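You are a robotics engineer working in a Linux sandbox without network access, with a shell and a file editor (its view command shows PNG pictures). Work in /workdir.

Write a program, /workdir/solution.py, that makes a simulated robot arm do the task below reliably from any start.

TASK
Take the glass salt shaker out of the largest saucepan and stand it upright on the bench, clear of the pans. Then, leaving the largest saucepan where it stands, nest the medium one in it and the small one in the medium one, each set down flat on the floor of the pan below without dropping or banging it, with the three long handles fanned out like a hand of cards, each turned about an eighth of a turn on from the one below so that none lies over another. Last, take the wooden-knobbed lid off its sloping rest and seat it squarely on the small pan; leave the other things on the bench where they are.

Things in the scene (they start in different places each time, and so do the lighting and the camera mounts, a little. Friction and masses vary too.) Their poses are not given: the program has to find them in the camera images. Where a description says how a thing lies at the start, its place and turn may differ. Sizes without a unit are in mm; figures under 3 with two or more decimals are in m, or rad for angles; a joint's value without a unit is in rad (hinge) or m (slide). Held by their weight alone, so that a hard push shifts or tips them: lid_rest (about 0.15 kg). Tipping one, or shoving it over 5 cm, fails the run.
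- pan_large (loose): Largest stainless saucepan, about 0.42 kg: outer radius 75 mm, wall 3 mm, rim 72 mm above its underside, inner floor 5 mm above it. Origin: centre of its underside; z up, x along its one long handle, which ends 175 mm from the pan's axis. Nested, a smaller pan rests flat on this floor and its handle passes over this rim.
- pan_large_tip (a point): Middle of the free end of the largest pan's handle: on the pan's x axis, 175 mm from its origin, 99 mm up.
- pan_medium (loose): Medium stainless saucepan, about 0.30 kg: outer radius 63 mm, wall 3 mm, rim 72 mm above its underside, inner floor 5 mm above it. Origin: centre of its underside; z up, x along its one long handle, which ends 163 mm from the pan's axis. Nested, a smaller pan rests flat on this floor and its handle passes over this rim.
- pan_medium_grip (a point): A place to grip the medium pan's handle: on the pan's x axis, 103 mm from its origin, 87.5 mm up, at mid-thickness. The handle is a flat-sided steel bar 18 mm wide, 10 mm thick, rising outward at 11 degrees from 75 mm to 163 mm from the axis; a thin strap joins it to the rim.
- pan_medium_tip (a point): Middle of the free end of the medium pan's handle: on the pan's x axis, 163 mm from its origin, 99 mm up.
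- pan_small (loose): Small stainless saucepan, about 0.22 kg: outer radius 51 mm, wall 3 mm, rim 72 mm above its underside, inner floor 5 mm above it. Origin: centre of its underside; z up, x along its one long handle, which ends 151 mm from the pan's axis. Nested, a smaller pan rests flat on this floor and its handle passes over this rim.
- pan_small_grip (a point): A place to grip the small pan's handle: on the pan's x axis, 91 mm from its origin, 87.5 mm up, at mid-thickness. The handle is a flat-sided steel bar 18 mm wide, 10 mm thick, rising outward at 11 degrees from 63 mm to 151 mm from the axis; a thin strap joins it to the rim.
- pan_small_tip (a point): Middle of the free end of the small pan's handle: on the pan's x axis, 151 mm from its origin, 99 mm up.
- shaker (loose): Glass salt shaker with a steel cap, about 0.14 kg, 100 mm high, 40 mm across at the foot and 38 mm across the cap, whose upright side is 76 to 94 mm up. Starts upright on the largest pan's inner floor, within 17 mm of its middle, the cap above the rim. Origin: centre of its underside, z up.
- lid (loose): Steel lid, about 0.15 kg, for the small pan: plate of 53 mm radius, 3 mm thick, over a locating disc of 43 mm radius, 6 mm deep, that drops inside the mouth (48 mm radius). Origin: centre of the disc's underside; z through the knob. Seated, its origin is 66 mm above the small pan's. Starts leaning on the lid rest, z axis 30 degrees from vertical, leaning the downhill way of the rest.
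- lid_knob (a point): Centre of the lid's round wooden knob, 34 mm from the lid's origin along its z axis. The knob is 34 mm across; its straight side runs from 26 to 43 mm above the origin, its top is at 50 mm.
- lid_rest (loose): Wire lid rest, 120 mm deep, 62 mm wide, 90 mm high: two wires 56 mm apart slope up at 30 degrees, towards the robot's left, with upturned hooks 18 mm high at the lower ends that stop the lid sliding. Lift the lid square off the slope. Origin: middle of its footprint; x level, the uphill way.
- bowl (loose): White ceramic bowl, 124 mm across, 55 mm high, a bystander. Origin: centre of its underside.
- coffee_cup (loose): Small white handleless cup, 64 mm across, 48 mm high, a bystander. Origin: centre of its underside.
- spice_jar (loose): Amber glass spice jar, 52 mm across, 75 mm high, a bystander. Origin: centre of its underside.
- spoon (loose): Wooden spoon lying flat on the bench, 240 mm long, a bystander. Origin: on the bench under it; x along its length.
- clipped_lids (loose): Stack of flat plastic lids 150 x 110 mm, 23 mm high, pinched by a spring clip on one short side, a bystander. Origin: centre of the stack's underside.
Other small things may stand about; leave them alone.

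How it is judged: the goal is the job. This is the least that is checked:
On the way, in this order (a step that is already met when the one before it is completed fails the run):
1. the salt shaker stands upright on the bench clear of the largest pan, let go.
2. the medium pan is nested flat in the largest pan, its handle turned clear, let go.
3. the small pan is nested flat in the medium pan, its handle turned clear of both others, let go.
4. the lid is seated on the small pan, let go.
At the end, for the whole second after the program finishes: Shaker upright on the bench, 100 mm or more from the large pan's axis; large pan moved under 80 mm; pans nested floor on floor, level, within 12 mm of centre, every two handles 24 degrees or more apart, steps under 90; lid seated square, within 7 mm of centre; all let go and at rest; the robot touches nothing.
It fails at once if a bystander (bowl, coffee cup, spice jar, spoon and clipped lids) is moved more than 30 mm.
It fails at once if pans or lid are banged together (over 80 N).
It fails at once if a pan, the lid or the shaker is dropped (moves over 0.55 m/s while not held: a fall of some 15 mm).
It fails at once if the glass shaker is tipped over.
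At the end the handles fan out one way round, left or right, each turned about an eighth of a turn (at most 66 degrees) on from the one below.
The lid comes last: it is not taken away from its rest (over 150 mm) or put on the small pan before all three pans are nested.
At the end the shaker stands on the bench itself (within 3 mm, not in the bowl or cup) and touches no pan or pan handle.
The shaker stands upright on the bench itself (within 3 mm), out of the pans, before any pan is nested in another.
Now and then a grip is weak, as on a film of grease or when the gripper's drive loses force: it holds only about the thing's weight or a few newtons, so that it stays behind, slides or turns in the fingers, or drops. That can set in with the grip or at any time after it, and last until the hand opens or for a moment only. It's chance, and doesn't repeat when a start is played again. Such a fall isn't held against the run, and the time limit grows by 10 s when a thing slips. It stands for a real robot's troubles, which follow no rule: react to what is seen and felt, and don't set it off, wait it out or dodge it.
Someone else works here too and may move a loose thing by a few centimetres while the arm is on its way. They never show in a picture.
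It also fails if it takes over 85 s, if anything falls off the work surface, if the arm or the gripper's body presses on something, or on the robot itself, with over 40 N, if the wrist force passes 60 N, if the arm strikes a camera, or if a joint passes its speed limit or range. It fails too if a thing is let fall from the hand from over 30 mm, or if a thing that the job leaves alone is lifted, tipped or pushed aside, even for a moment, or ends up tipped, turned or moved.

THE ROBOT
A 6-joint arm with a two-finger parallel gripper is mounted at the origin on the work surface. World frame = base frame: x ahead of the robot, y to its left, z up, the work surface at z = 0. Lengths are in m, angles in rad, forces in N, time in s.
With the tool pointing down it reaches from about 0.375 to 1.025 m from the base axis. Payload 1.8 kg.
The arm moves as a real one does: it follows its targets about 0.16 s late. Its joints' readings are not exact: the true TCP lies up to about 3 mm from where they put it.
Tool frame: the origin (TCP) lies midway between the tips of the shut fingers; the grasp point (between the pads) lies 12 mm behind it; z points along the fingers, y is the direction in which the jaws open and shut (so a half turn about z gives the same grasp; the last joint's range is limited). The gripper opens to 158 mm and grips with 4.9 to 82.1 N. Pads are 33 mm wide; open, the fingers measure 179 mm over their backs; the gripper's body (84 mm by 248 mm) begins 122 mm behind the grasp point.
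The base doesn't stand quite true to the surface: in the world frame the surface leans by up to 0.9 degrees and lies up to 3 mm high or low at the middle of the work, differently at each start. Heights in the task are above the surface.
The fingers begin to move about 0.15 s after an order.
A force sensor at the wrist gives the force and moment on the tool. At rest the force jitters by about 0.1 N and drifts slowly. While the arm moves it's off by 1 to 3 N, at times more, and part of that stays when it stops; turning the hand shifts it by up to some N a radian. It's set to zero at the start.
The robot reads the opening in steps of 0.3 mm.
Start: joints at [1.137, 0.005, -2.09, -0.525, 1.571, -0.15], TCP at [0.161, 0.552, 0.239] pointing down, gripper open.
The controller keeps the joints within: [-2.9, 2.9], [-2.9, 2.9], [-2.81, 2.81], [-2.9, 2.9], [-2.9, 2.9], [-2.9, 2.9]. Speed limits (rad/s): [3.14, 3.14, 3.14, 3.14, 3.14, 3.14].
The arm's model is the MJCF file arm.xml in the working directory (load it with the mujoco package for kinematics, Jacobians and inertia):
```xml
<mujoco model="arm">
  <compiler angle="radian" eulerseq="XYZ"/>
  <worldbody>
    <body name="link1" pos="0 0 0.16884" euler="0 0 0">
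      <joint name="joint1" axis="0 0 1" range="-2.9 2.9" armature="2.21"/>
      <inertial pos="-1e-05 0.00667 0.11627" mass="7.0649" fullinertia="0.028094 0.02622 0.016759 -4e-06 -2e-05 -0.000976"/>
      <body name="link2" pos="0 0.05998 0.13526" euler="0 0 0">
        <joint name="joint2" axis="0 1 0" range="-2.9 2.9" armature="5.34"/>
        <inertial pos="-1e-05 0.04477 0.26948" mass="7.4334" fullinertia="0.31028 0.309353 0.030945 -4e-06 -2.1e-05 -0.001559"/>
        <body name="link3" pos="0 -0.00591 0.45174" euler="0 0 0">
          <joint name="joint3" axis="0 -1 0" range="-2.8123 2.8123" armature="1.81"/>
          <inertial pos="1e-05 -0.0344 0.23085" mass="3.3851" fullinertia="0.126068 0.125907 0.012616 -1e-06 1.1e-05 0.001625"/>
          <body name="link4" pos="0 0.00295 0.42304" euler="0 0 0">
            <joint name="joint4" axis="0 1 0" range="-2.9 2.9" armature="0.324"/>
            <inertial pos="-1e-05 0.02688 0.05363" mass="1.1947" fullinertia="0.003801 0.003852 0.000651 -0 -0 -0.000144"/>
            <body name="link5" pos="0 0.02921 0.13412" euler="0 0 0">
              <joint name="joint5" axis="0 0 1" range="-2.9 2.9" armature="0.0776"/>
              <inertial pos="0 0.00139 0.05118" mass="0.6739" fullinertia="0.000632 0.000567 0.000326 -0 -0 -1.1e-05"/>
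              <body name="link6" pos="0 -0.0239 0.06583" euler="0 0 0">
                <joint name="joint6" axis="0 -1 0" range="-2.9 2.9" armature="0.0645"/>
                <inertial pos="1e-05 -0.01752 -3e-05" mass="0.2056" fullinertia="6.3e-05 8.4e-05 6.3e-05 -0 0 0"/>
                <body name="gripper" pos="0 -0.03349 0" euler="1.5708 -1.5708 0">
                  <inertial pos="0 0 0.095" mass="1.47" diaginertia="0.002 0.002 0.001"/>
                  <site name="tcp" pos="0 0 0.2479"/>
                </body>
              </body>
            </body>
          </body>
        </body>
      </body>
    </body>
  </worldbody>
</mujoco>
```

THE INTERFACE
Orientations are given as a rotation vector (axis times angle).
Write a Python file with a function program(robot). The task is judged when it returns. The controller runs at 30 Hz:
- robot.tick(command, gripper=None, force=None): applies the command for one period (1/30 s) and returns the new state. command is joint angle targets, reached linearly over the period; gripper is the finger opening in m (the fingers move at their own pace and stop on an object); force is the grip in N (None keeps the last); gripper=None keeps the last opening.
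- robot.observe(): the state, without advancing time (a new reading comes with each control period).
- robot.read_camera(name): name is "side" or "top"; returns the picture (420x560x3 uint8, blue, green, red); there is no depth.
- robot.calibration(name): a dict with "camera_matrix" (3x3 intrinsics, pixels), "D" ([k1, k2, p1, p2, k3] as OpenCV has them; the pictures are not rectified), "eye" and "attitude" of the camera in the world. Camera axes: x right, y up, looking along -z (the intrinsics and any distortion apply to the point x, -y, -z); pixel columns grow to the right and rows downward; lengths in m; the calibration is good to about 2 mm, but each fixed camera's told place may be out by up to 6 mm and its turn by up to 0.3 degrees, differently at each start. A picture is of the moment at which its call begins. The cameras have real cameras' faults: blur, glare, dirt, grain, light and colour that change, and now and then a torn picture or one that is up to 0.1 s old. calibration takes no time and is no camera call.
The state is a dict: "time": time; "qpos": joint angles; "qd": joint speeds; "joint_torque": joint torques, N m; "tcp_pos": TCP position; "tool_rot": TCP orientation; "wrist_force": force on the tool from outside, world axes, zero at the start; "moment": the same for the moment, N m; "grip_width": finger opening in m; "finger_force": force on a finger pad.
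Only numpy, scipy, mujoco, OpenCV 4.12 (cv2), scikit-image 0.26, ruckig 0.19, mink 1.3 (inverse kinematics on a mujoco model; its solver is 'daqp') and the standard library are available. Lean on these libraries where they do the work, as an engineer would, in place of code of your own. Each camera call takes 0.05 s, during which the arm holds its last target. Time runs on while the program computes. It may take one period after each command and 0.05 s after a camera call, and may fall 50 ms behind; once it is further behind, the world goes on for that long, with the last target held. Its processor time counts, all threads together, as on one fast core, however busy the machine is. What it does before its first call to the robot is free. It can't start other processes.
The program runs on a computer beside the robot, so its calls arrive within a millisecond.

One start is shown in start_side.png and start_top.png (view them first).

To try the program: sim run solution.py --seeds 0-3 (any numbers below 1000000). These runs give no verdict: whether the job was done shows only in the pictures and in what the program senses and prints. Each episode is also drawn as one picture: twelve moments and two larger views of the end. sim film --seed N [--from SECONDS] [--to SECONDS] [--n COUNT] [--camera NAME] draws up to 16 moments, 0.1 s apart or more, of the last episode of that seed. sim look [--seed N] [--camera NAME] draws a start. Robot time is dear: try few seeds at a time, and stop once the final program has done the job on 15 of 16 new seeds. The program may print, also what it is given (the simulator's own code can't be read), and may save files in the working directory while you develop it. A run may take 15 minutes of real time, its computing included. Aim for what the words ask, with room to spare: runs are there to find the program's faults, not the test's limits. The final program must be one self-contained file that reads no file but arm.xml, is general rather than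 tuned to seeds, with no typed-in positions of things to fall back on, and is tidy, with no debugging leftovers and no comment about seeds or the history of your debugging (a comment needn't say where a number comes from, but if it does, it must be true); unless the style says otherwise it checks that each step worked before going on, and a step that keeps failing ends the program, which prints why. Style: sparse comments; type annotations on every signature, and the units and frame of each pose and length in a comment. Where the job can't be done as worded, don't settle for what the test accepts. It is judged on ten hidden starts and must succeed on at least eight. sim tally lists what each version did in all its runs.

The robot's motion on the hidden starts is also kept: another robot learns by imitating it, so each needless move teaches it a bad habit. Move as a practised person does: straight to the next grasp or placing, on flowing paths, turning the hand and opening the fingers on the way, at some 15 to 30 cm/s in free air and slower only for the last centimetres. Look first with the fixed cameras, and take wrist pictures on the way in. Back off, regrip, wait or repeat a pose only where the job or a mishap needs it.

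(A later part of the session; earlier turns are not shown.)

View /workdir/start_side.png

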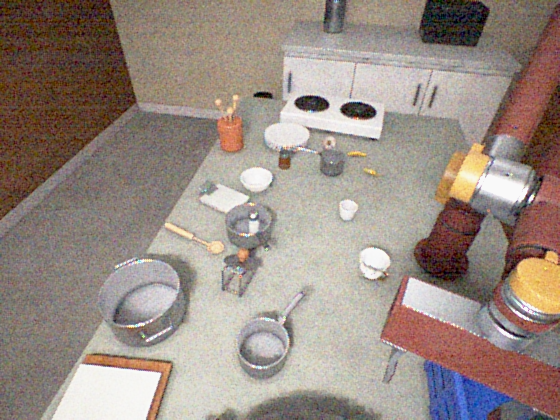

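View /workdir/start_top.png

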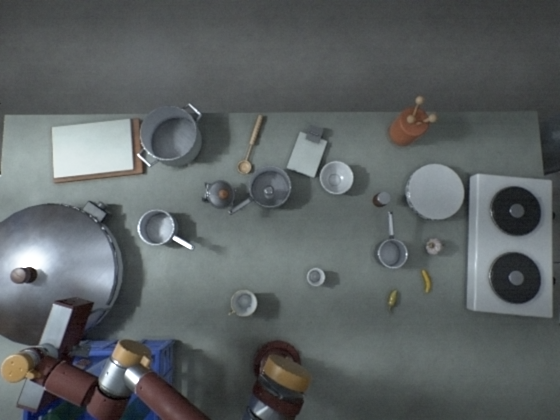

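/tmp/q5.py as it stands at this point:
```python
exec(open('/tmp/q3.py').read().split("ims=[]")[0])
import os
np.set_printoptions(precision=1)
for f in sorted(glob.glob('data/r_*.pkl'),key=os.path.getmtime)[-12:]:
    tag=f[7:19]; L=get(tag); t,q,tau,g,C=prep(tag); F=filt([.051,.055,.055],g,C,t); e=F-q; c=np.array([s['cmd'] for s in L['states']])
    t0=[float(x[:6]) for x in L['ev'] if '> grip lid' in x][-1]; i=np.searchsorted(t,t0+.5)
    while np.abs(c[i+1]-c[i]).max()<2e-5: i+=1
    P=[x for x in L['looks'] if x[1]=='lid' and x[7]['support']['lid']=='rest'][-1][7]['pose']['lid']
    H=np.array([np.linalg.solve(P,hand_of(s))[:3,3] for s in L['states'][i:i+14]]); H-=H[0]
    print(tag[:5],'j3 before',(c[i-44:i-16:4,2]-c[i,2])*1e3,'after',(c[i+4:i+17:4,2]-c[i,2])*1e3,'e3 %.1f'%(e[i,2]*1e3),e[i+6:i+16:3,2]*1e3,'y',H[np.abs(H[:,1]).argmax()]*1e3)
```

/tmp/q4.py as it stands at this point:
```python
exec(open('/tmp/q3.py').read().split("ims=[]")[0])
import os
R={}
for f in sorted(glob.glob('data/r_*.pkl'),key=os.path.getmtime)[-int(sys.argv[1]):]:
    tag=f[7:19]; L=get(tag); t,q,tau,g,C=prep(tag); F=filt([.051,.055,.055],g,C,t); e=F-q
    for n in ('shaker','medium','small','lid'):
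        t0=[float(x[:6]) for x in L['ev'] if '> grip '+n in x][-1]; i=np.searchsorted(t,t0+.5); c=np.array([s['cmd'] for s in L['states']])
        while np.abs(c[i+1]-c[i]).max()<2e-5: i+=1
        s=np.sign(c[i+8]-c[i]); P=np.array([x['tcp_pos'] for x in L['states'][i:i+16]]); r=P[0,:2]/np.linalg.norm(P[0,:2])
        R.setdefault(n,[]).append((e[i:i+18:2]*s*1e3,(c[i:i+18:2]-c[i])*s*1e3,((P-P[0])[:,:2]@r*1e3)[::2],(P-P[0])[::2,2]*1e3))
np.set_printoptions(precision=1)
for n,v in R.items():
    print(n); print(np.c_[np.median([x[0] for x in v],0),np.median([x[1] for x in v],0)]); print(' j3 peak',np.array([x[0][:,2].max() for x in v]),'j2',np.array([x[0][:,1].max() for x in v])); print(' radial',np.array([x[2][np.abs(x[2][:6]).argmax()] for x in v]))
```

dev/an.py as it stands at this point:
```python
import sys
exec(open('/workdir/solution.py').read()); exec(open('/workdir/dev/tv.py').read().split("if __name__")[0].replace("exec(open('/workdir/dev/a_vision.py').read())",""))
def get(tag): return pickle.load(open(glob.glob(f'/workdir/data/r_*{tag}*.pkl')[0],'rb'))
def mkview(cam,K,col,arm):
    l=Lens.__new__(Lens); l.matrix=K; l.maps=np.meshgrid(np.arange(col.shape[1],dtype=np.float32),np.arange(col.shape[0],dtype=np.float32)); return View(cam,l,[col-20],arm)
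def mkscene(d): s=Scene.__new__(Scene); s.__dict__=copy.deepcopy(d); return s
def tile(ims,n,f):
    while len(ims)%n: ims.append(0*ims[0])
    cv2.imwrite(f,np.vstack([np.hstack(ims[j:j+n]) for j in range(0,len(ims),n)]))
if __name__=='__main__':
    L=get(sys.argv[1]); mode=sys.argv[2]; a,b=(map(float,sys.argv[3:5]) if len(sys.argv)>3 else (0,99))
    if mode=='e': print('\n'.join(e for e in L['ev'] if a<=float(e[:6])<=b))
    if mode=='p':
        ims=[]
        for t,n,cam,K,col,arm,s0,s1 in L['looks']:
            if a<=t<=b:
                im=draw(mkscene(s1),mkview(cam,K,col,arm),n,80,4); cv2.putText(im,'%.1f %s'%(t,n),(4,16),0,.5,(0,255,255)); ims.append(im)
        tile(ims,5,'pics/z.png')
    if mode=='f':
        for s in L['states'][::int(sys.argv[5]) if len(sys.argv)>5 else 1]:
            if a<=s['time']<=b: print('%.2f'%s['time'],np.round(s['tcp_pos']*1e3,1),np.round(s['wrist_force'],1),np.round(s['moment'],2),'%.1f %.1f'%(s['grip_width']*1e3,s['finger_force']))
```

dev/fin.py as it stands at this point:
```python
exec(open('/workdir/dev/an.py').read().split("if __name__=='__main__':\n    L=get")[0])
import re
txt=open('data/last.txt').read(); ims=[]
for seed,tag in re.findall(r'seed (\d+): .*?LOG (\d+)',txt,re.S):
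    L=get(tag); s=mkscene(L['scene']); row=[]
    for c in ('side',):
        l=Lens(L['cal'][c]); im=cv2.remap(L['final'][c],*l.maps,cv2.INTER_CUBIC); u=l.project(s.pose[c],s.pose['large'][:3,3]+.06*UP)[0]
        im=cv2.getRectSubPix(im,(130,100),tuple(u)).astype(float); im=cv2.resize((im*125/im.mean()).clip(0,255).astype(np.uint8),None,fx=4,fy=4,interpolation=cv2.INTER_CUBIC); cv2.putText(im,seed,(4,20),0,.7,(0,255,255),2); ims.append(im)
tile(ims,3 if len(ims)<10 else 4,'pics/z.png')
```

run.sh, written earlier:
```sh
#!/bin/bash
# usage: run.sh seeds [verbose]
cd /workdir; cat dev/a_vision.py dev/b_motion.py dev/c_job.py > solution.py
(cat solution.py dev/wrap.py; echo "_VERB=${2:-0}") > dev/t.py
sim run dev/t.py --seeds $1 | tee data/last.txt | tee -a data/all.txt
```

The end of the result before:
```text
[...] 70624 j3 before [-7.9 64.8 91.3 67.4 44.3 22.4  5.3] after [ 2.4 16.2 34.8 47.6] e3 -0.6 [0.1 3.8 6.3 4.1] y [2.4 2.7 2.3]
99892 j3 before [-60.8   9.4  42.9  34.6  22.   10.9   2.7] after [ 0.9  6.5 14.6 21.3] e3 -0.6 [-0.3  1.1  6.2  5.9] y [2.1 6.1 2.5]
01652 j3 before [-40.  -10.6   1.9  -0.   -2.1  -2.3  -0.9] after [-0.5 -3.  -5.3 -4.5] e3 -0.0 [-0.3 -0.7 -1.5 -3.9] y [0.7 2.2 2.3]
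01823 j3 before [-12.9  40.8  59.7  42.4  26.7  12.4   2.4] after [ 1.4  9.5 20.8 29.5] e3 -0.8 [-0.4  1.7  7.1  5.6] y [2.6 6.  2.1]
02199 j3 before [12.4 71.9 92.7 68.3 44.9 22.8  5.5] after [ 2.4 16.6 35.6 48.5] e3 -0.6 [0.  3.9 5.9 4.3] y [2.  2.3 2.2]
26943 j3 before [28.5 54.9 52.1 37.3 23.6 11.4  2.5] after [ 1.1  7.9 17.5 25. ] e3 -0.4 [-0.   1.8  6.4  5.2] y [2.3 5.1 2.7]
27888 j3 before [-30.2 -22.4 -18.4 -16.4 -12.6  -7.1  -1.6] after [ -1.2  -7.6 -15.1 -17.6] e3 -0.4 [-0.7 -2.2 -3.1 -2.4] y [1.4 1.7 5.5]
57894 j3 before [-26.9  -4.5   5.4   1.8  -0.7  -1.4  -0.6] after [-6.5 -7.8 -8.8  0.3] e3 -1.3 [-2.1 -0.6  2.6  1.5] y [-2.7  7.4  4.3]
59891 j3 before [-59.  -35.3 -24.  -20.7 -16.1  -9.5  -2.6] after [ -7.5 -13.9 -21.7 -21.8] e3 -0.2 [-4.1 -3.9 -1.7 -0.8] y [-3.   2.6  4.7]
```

```bash
cd /workdir && dev/run.sh 200,207,209 0; python /tmp/q5.py | tail -3; python /tmp/q4.py 3 | grep radial; sim tally | tail -2; for t in $(grep LOG data/last.txt | awk '{print $2}'); do python dev/an.py $t e | grep -B4 'refit [ms]'; done
```

```text
seed 200: ran (32.92 s, 0.5 s of it while the program computed)
  peaks (forces smoothed over 0.04 s; joint_speed as a share of its limit): {'wrist_N': 11.98, 'joint_speed': 0.26}
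  printed:
    done
    LOG 814367850491
      7.55   settle shaker [ -29.5 -211.6   -0.6] [ 0.1 -0.1]
     12.25 > seen_level medium
     14.52   settle medium [1.  0.1 1.7] [ 0.2 -0. ]
     22.53   settle small [ 0.6 -1.2 -1.3] [ 0.1 -0.1]
     30.25   settle lid [-0.3 -1.9  1.3] [ 0.1 -0.1]
     31.52 end
seed 207: ran (33.84 s, 0.59 s of it while the program computed)
  peaks (forces smoothed over 0.04 s; joint_speed as a share of its limit): {'wrist_N': 10.9, 'joint_speed': 0.5}; upsets: ['pan_medium was moved 16 mm at 2.1 s']
  printed:
    done
    LOG 839488526951
      8.21   settle shaker [-143.7  120.3    0.9] [0.2 0.1]
      9.41   follow ['medium'] True [16.6  2.  -0.2] MOVED 138 ms
     16.21   settle medium [-0.4 -1.6  1.3] [-0.2 -0.1]
     24.23   settle small [-0.2 -1.1 -1.3] [-0.2  0. ]
     31.14   settle lid [-1.3  0.8 -0.8] [ 0.  -0.3]
     32.44 end
seed 209: ran (40.0 s, 0.47 s of it while the program computed)
  peaks (forces smoothed over 0.04 s; joint_speed as a share of its limit): {'wrist_N': 8.56, 'joint_speed': 0.58}
  printed:
    small: the grip went weak
    small: the grip went weak
    small: it turned in the fingers
    done
    LOG 876599663229
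      7.45   settle shaker [150.4 -29.9  -2.5] [0. 0.]
     14.68   refit medium False 0.92 [-3.4 -2.   1. ] [-0.1  0.1  0.3] !!
     16.65   settle medium [0.1 1.5 1.6] [0.1 0.1]
     20.52 !! force small 22.9
     20.52 !! carry the grip went weak
     20.55 !! force None 14.6
     20.72   settle small [-1.907e+02  2.954e+02 -1.000e-01] [ 0. -0.]
     21.82 !! force small 23.6
     21.82 !! carry the grip went weak
     21.85 !! force small 70.0
     22.48   settle small [-186.9  298.3    6.5] [ 0.5 -0.1]
     25.37 !! force small 24.5
     25.40 > seen_level small
     25.43 !! force small 70.0
     25.57 !! seen_level it turned in the fingers
     25.57 !! carry it turned in the fingers
     26.17   refit small True 0.96 [ 16.9  -0.7 -18. ] [ -0.  -11.3   0.1] !!
     28.87   refit small True 0.49 [ 2.  -0.3  0.5] [-0.1 -0.7 -0.1] !!
     30.35   settle small [ 0.7  0.4 -0.2] [0.1 0. ]
     37.33   settle lid [ 0.3 -0.4 -1.6] [ 0.  -0.2]
     38.60 end
seed 200 drawn, picture: /workdir/pics/film_88_200.png
seed 207 drawn, picture: /workdir/pics/film_88_207.png
seed 209 drawn, picture: /workdir/pics/film_88_209.png
3 run
81436 j3 before [-60.2  10.7  43.7  34.9  22.2  11.    2.7] after [ 7.7 12.4 19.6 25.7] e3 -0.5 [4.8 5.3 3.8 1.1] y [ 3.8 -0.8  9.6]
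83948 j3 before [-29.7  -3.6   6.9   2.8   0.   -1.   -0.5] after [-0.4 -2.3 -3.8 -0.7] e3 -0.5 [-0.5  0.6  1.7  0.5] y [1.9 3.9 5.3]
87659 j3 before [71.7 55.7 39.6 27.3 16.5  7.5  1.5] after [ 7.5 10.5 15.9 21.1] e3 -0.9 [4.3 5.3 4.5 1.6] y [1.9 1.5 3.3]
 radial [-2.2 -1.9 -1.5]
 radial [-3.2 -2.9 -2.7]
 radial [-2.  -2.2 -1.6]
 radial [-0.5 -2.7 -1.4]
version 13, dev/t.py: 3 runs, on seeds 200,207,209; peak wrist force 12 N, highest fall 0 mm, largest shift of a thing to be left alone 2 mm
The program as it stands hasn't run.
 13.18    measure medium hand top ev 0.61/1.06 d [-2.1 -0.6 -0.3] [ 0.   0.  -0.2] cam [ 0.7 -0.7  0.7]
 13.18    measure medium hand side ev 0.30/2.42 d [ 0.2  0.5 -0.6] [-0.1 -0.5 -0.2] cam [ 0.1 -0.1 -0.4]
 13.18    measure medium hand top ev 0.62/1.08 d [ 0.4  1.4 -0.6] [ 0.  -0.3 -0.1] cam [ 0.2 -0.8 -0.1]
 13.18    measure medium hand side ev 0.29/2.36 d [ 0.2  0.4 -0.2] [-0.  -0.3 -0.1] cam [-0.1 -0.  -0.3]
 13.18   refit medium False 0.92 [-1.5  1.2 -0.8] [-0.  -0.4 -0.4] 
--
 20.98    measure small hand top ev 0.81/1.55 d [-0.9  0.6 -0.1] [ 0.  -0.  -0.2] cam [0.9 0.2 0.1]
 20.98    measure small hand side ev 0.03/1.57 d [0. 0. 0.] [0. 0. 0.] cam [0. 0. 0.]
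 20.98    measure small hand top ev 0.81/1.55 d [-0.9  0.8 -0.2] [ 0.  -0.1 -0.2] cam [0.9 0.2 0. ]
 20.98    measure small hand side ev 0.03/1.58 d [0. 0. 0.] [0. 0. 0.] cam [0. 0. 0.]
 20.98   refit small False 0.84 [ 0.6  1.  -0. ] [ 0.  -0.  -0.2] 
 14.78    measure medium hand top ev 0.97/1.42 d [-1.1  0.7 -0.4] [ 0.  -0.1 -0.1] cam [ 0.6 -0.2 -0. ]
 14.78    measure medium hand side ev 0.09/1.61 d [ 0.3 -0.6  0.9] [-0.   0.1  0. ] cam [ 0.1 -0.1 -0.6]
 14.78    measure medium hand top ev 0.97/1.42 d [-1.4  1.1 -0.8] [ 0.  -0.3 -0.1] cam [ 0.6 -0.1 -0. ]
 14.78    measure medium hand side ev 0.08/1.60 d [ 0.4 -0.7  1.5] [-0.   0.2  0. ] cam [ 0.1 -0.1 -0.6]
 14.78   refit medium False 1.05 [0.5 0.6 0.5] [-0.  -0.  -0.1] 
--
 22.68    measure small hand top ev 0.74/1.26 d [-0.5  0.6 -0.2] [-0.  -0.1  0.1] cam [ 0.1 -0.4  0. ]
 22.68    measure small hand side ev 0.39/3.03 d [ 0.6 -0.2  0.1] [0.  0.1 0. ] cam [-0.1 -0.  -0.1]
 22.68    measure small hand top ev 0.73/1.24 d [-0.2  0.2 -0.1] [-0. -0.  0.] cam [-0.  -0.2  0.1]
 22.68    measure small hand side ev 0.40/2.93 d [ 1.2 -0.2 -0.5] [ 0.  -0.1  0.1] cam [-0.2 -0.2 -0.1]
 22.68   refit small False 1.13 [-0.  -0.5 -0. ] [0.  0.  0.1] 
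 14.68    measure medium hand top ev 0.36/0.81 d [-2.3  0.5 -0.4] [-0.  -0.1  0.2] cam [ 1.1  1.2 -0.2]
 14.68    measure medium hand side ev 0.56/3.24 d [-1.5  0.3  1.5] [-0.1  0.2  0.1] cam [ 0.6  0.5 -0.7]
 14.68    measure medium hand top ev 0.38/0.83 d [-0.8 -1.  -1.6] [-0.  -0.6  0.2] cam [0.7 1.5 0.2]
 14.68    measure medium hand side ev 0.44/3.27 d [-1.   0.1  1.2] [-0.1  0.   0.1] cam [ 0.5  0.1 -0.5]
 14.68   refit medium False 0.92 [-3.4 -2.   1. ] [-0.1  0.1  0.3] !!
--
 15.25    measure medium hand top ev 0.42/0.83 d [-0.4 -0.2 -0.2] [-0. -0.  0.] cam [ 0.2  0.2 -0.1]
 15.25    measure medium hand side ev 0.59/3.24 d [ 0.1 -0.5  0.6] [-0.1 -0.1  0. ] cam [-0.  -0.1 -0.2]
 15.25    measure medium hand top ev 0.42/0.83 d [-0.3 -0.2 -0.4] [-0.  -0.1  0. ] cam [ 0.2  0.2 -0.1]
 15.25    measure medium hand side ev 0.61/3.24 d [ 0.3 -0.6  1. ] [-0.1 -0.1  0. ] cam [ 0.  -0.1 -0.2]
 15.25   refit medium False 1.01 [ 0.2 -0.7  0.5] [-0.1 -0.2  0.1] 
--
 26.17    measure small hand top ev 0.62/1.28 d [ 1.1 -0.8 -0.7] [-0.  -0.1  0.2] cam [-0.6  0.6  1.1]
 26.17    measure small hand side ev -0.06/0.74 d [0. 0. 0.] [0. 0. 0.] cam [0. 0. 0.]
 26.17    measure small hand top ev 0.62/1.35 d [ 1.4  0.2 -1. ] [-0.  -0.3  0.1] cam [-0.3  0.2  0.7]
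 26.17    measure small hand side ev 0.34/1.02 d [0. 0. 0.] [0. 0. 0.] cam [0. 0. 0.]
 26.17   refit small True 0.96 [ 16.9  -0.7 -18. ] [ -0.  -11.3   0.1] !!
--
 28.87    measure small hand top ev 0.00/0.00 d [0. 0. 0.] [0. 0. 0.] cam [0. 0. 0.]
 28.87    measure small hand side ev 0.49/3.36 d [ 2.  -0.2  0.5] [-0.1 -0.7 -0.1] cam [ 0.1 -0.5 -0.5]
 28.87    measure small hand top ev 0.00/0.00 d [0. 0. 0.] [0. 0. 0.] cam [0. 0. 0.]
 28.87    measure small hand side ev 0.43/3.34 d [ 3.8  0.1 -2.5] [-0.1 -2.3 -0.1] cam [ 0.1 -0.5 -0.3]
 28.87   refit small True 0.49 [ 2.  -0.3  0.5] [-0.1 -0.7 -0.1] !!
```

```bash
cd /workdir && python dev/an.py 876599663229 e 19.5 26; python dev/an.py 876599663229 f 21.5 23.9 2; python dev/fin.py
```

View /workdir/pics/z.png

```text
 19.83 > grip small
 20.45    measure small hand side ev 0.10/0.37 d [0. 0. 0.] [0. 0. 0.] cam [0. 0. 0.]
 20.45 > carry small
 20.52 !! force small 22.9
 20.52 !! carry the grip went weak
 20.52 > recover small
 20.52 > loosen_in_place small
 20.52 > let_go
 20.55 !! force None 14.6
 20.72   settle small [-1.907e+02  2.954e+02 -1.000e-01] [ 0. -0.]
 20.87    measure small bench side ev 0.17/0.46 d [ 1.9 -2.3 -0. ] [ 0.  -0.  -0.3] cam [-0.6  1.   0.3]
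 20.87   follow ['small'] True [ 1.9 -2.3 -0. ]  64 ms
 20.87 > reach small
 20.87 > grip small
 21.48    measure small hand side ev 0.10/0.37 d [0. 0. 0.] [0. 0. 0.] cam [0. 0. 0.]
 21.48 > carry small
 21.82 !! force small 23.6
 21.82 !! carry the grip went weak
 21.82 > recover small
 21.82 > loosen_in_place small
 21.85 !! force small 70.0
 22.28 > let_go
 22.48   settle small [-186.9  298.3    6.5] [ 0.5 -0.1]
 22.63    measure small bench side ev 0.32/0.60 d [ 1.  -1.7  0. ] [ 0.  -0.  -0.3] cam [-0.4  0.6  0.1]
 22.63   follow ['small'] True [ 1.  -1.7  0. ]  55 ms
 22.63 > reach small
 23.17    measure small bench top ev 0.72/1.33 d [ 2.3  2.  -0. ] [ 0.  -0.  -0.1] cam [-0.  -0.   0.1]
 23.17    measure small bench side ev 0.36/0.80 d [ 0.1 -0.1  0. ] [ 0.  -0.  -0.1] cam [-0.   0.1  0. ]
 23.17   follow ['small'] True [ 2.4  1.9 -0. ]  117 ms
 23.42    measure small bench side ev 0.38/1.30 d [ 0.3 -0.4  0. ] [0.  0.  0.2] cam [-0.   0.1  0.1]
 23.42   follow ['small'] True [ 0.3 -0.4  0. ]  65 ms
 23.92 > grip small
 24.53    measure small hand side ev 0.13/0.38 d [0. 0. 0.] [0. 0. 0.] cam [0. 0. 0.]
 24.53 > carry small
 25.37 !! force small 24.5
 25.40 > seen_level small
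 25.43 !! force small 70.0
 25.57 !! seen_level it turned in the fingers
 25.57 !! carry it turned in the fingers
 25.57 > recover small
 25.57 > can_carry_on small
21.52 [428.  356.6  75.5] [ 0.7 -0.4 -0.5] [-0.01  0.05 -0.02] 17.7 70.0
21.58 [428.  356.6  75.5] [ 0.8 -0.5 -0.4] [-0.02  0.02 -0.02] 17.7 70.0
21.65 [428.  356.7  75.5] [ 0.5 -0.6 -1.3] [-0.06  0.06 -0.02] 17.7 70.0
21.72 [428.1 356.8  76.8] [ 0.6 -0.3 -3.9] [ 0.09 -0.09 -0.04] 17.7 70.0
21.78 [428.2 357.   81.2] [ 0.4 -0.5 -3.5] [-0.01  0.1  -0.08] 17.7 70.0
21.85 [428.5 357.   88.8] [ 1.6 -0.4 -4.1] [ 0.23 -0.44 -0.01] 17.7 70.0
21.92 [430.9 358.9  98.7] [-0.2 -2.3  4.2] [-0.34  0.1  -0.02] 17.7 70.0
21.98 [432.7 361.5  97.1] [2.2 4.3 3.3] [ 0.87 -0.52 -0.05] 17.7 70.0
22.05 [428.1 356.6  87.5] [ 0.5 -3.8 -5.6] [-0.43  0.02  0.  ] 17.7 70.0
22.12 [428.  358.1  84.7] [-1.9 -1.2  4.7] [-0.81  1.32 -0.05] 17.7 70.0
22.18 [430.7 359.   83.6] [ 1.  -0.3  6.7] [-0.57  0.9  -0.14] 17.7 70.0
22.25 [431.2 359.7  82.4] [2.7 2.2 6.5] [-0.18  0.34 -0.04] 17.7 70.0
22.32 [431.  359.5  82.8] [0.6 0.2 6. ] [-0.44  0.67 -0.07] 17.7 70.0
22.38 [431.  359.4  83. ] [ 0.8 -0.3  4.8] [-0.36  0.62 -0.1 ] 17.7 70.0
22.45 [430.6 359.4  83.2] [1.7 0.2 1.3] [ 0.1  -0.11 -0.03] 18.8 0.0
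22.52 [428.9 358.   81.8] [ 0.2 -1.1 -1.3] [-0.13  0.06 -0.04] 31.7 0.0
22.58 [428.7 358.1  82. ] [ 0.6 -0.1 -0.4] [-0.01  0.01 -0.04] 46.4 0.0
22.70 [428.9 358.1  83. ] [ 1.  -0.4  0. ] [-0.04 -0.   -0.03] 51.6 0.0
22.77 [428.5 358.   83.2] [ 0.7  0.  -0.3] [-0.02  0.01 -0.03] 51.9 0.0
22.83 [428.3 357.7  84.2] [ 0.9 -0.2 -0.3] [-0.05 -0.01 -0.04] 51.9 0.0
22.90 [428.2 357.7  87. ] [ 0.7  0.1 -0.4] [-0.02  0.   -0.03] 51.9 0.0
22.97 [428.4 357.8  92.3] [ 0.8 -0.7 -1.2] [-0.04 -0.01 -0.02] 51.9 0.0
23.08 [429.2 358.3 106.8] [ 0.7 -0.3 -0.3] [-0.07  0.04 -0.04] 51.9 0.0
23.20 [430.6 359.  121.3] [ 0.6 -0.6  0.1] [-0.13  0.   -0.03] 51.9 0.0
23.27 [430.9 359.6 127.1] [ 0.8 -0.1 -0. ] [ 0.02  0.   -0.03] 51.9 0.0
23.33 [431.4 359.6 130.7] [ 1.2 -0.4  1. ] [-0.07  0.01 -0.03] 51.9 0.0
23.45 [432.1 360.1 131. ] [ 0.5 -0.4  0.5] [-0.09  0.01 -0.03] 51.9 0.0
23.52 [432.  360.1 127.9] [ 1.3 -0.7 -0.1] [-0.04  0.08 -0.04] 51.9 0.0
23.58 [434.5 360.9 123.2] [ 1.9 -0.3 -0.5] [ 0.    0.01 -0.03] 51.9 0.0
23.65 [437.2 361.5 117.2] [ 2.5 -0.2  0.4] [-0.03 -0.1  -0.04] 51.9 0.0
23.72 [436.4 361.  108.2] [-0.6 -0.4 -0.7] [-0.02  0.01 -0.03] 51.9 0.0
23.78 [435.8 360.4  99.4] [ 0.1 -1.8  0.8] [-0.04  0.02 -0.03] 51.9 0.0
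23.85 [436.  360.3  91.8] [ 1.4 -0.8  0.3] [-0.03 -0.02 -0.03] 51.9 0.0
```

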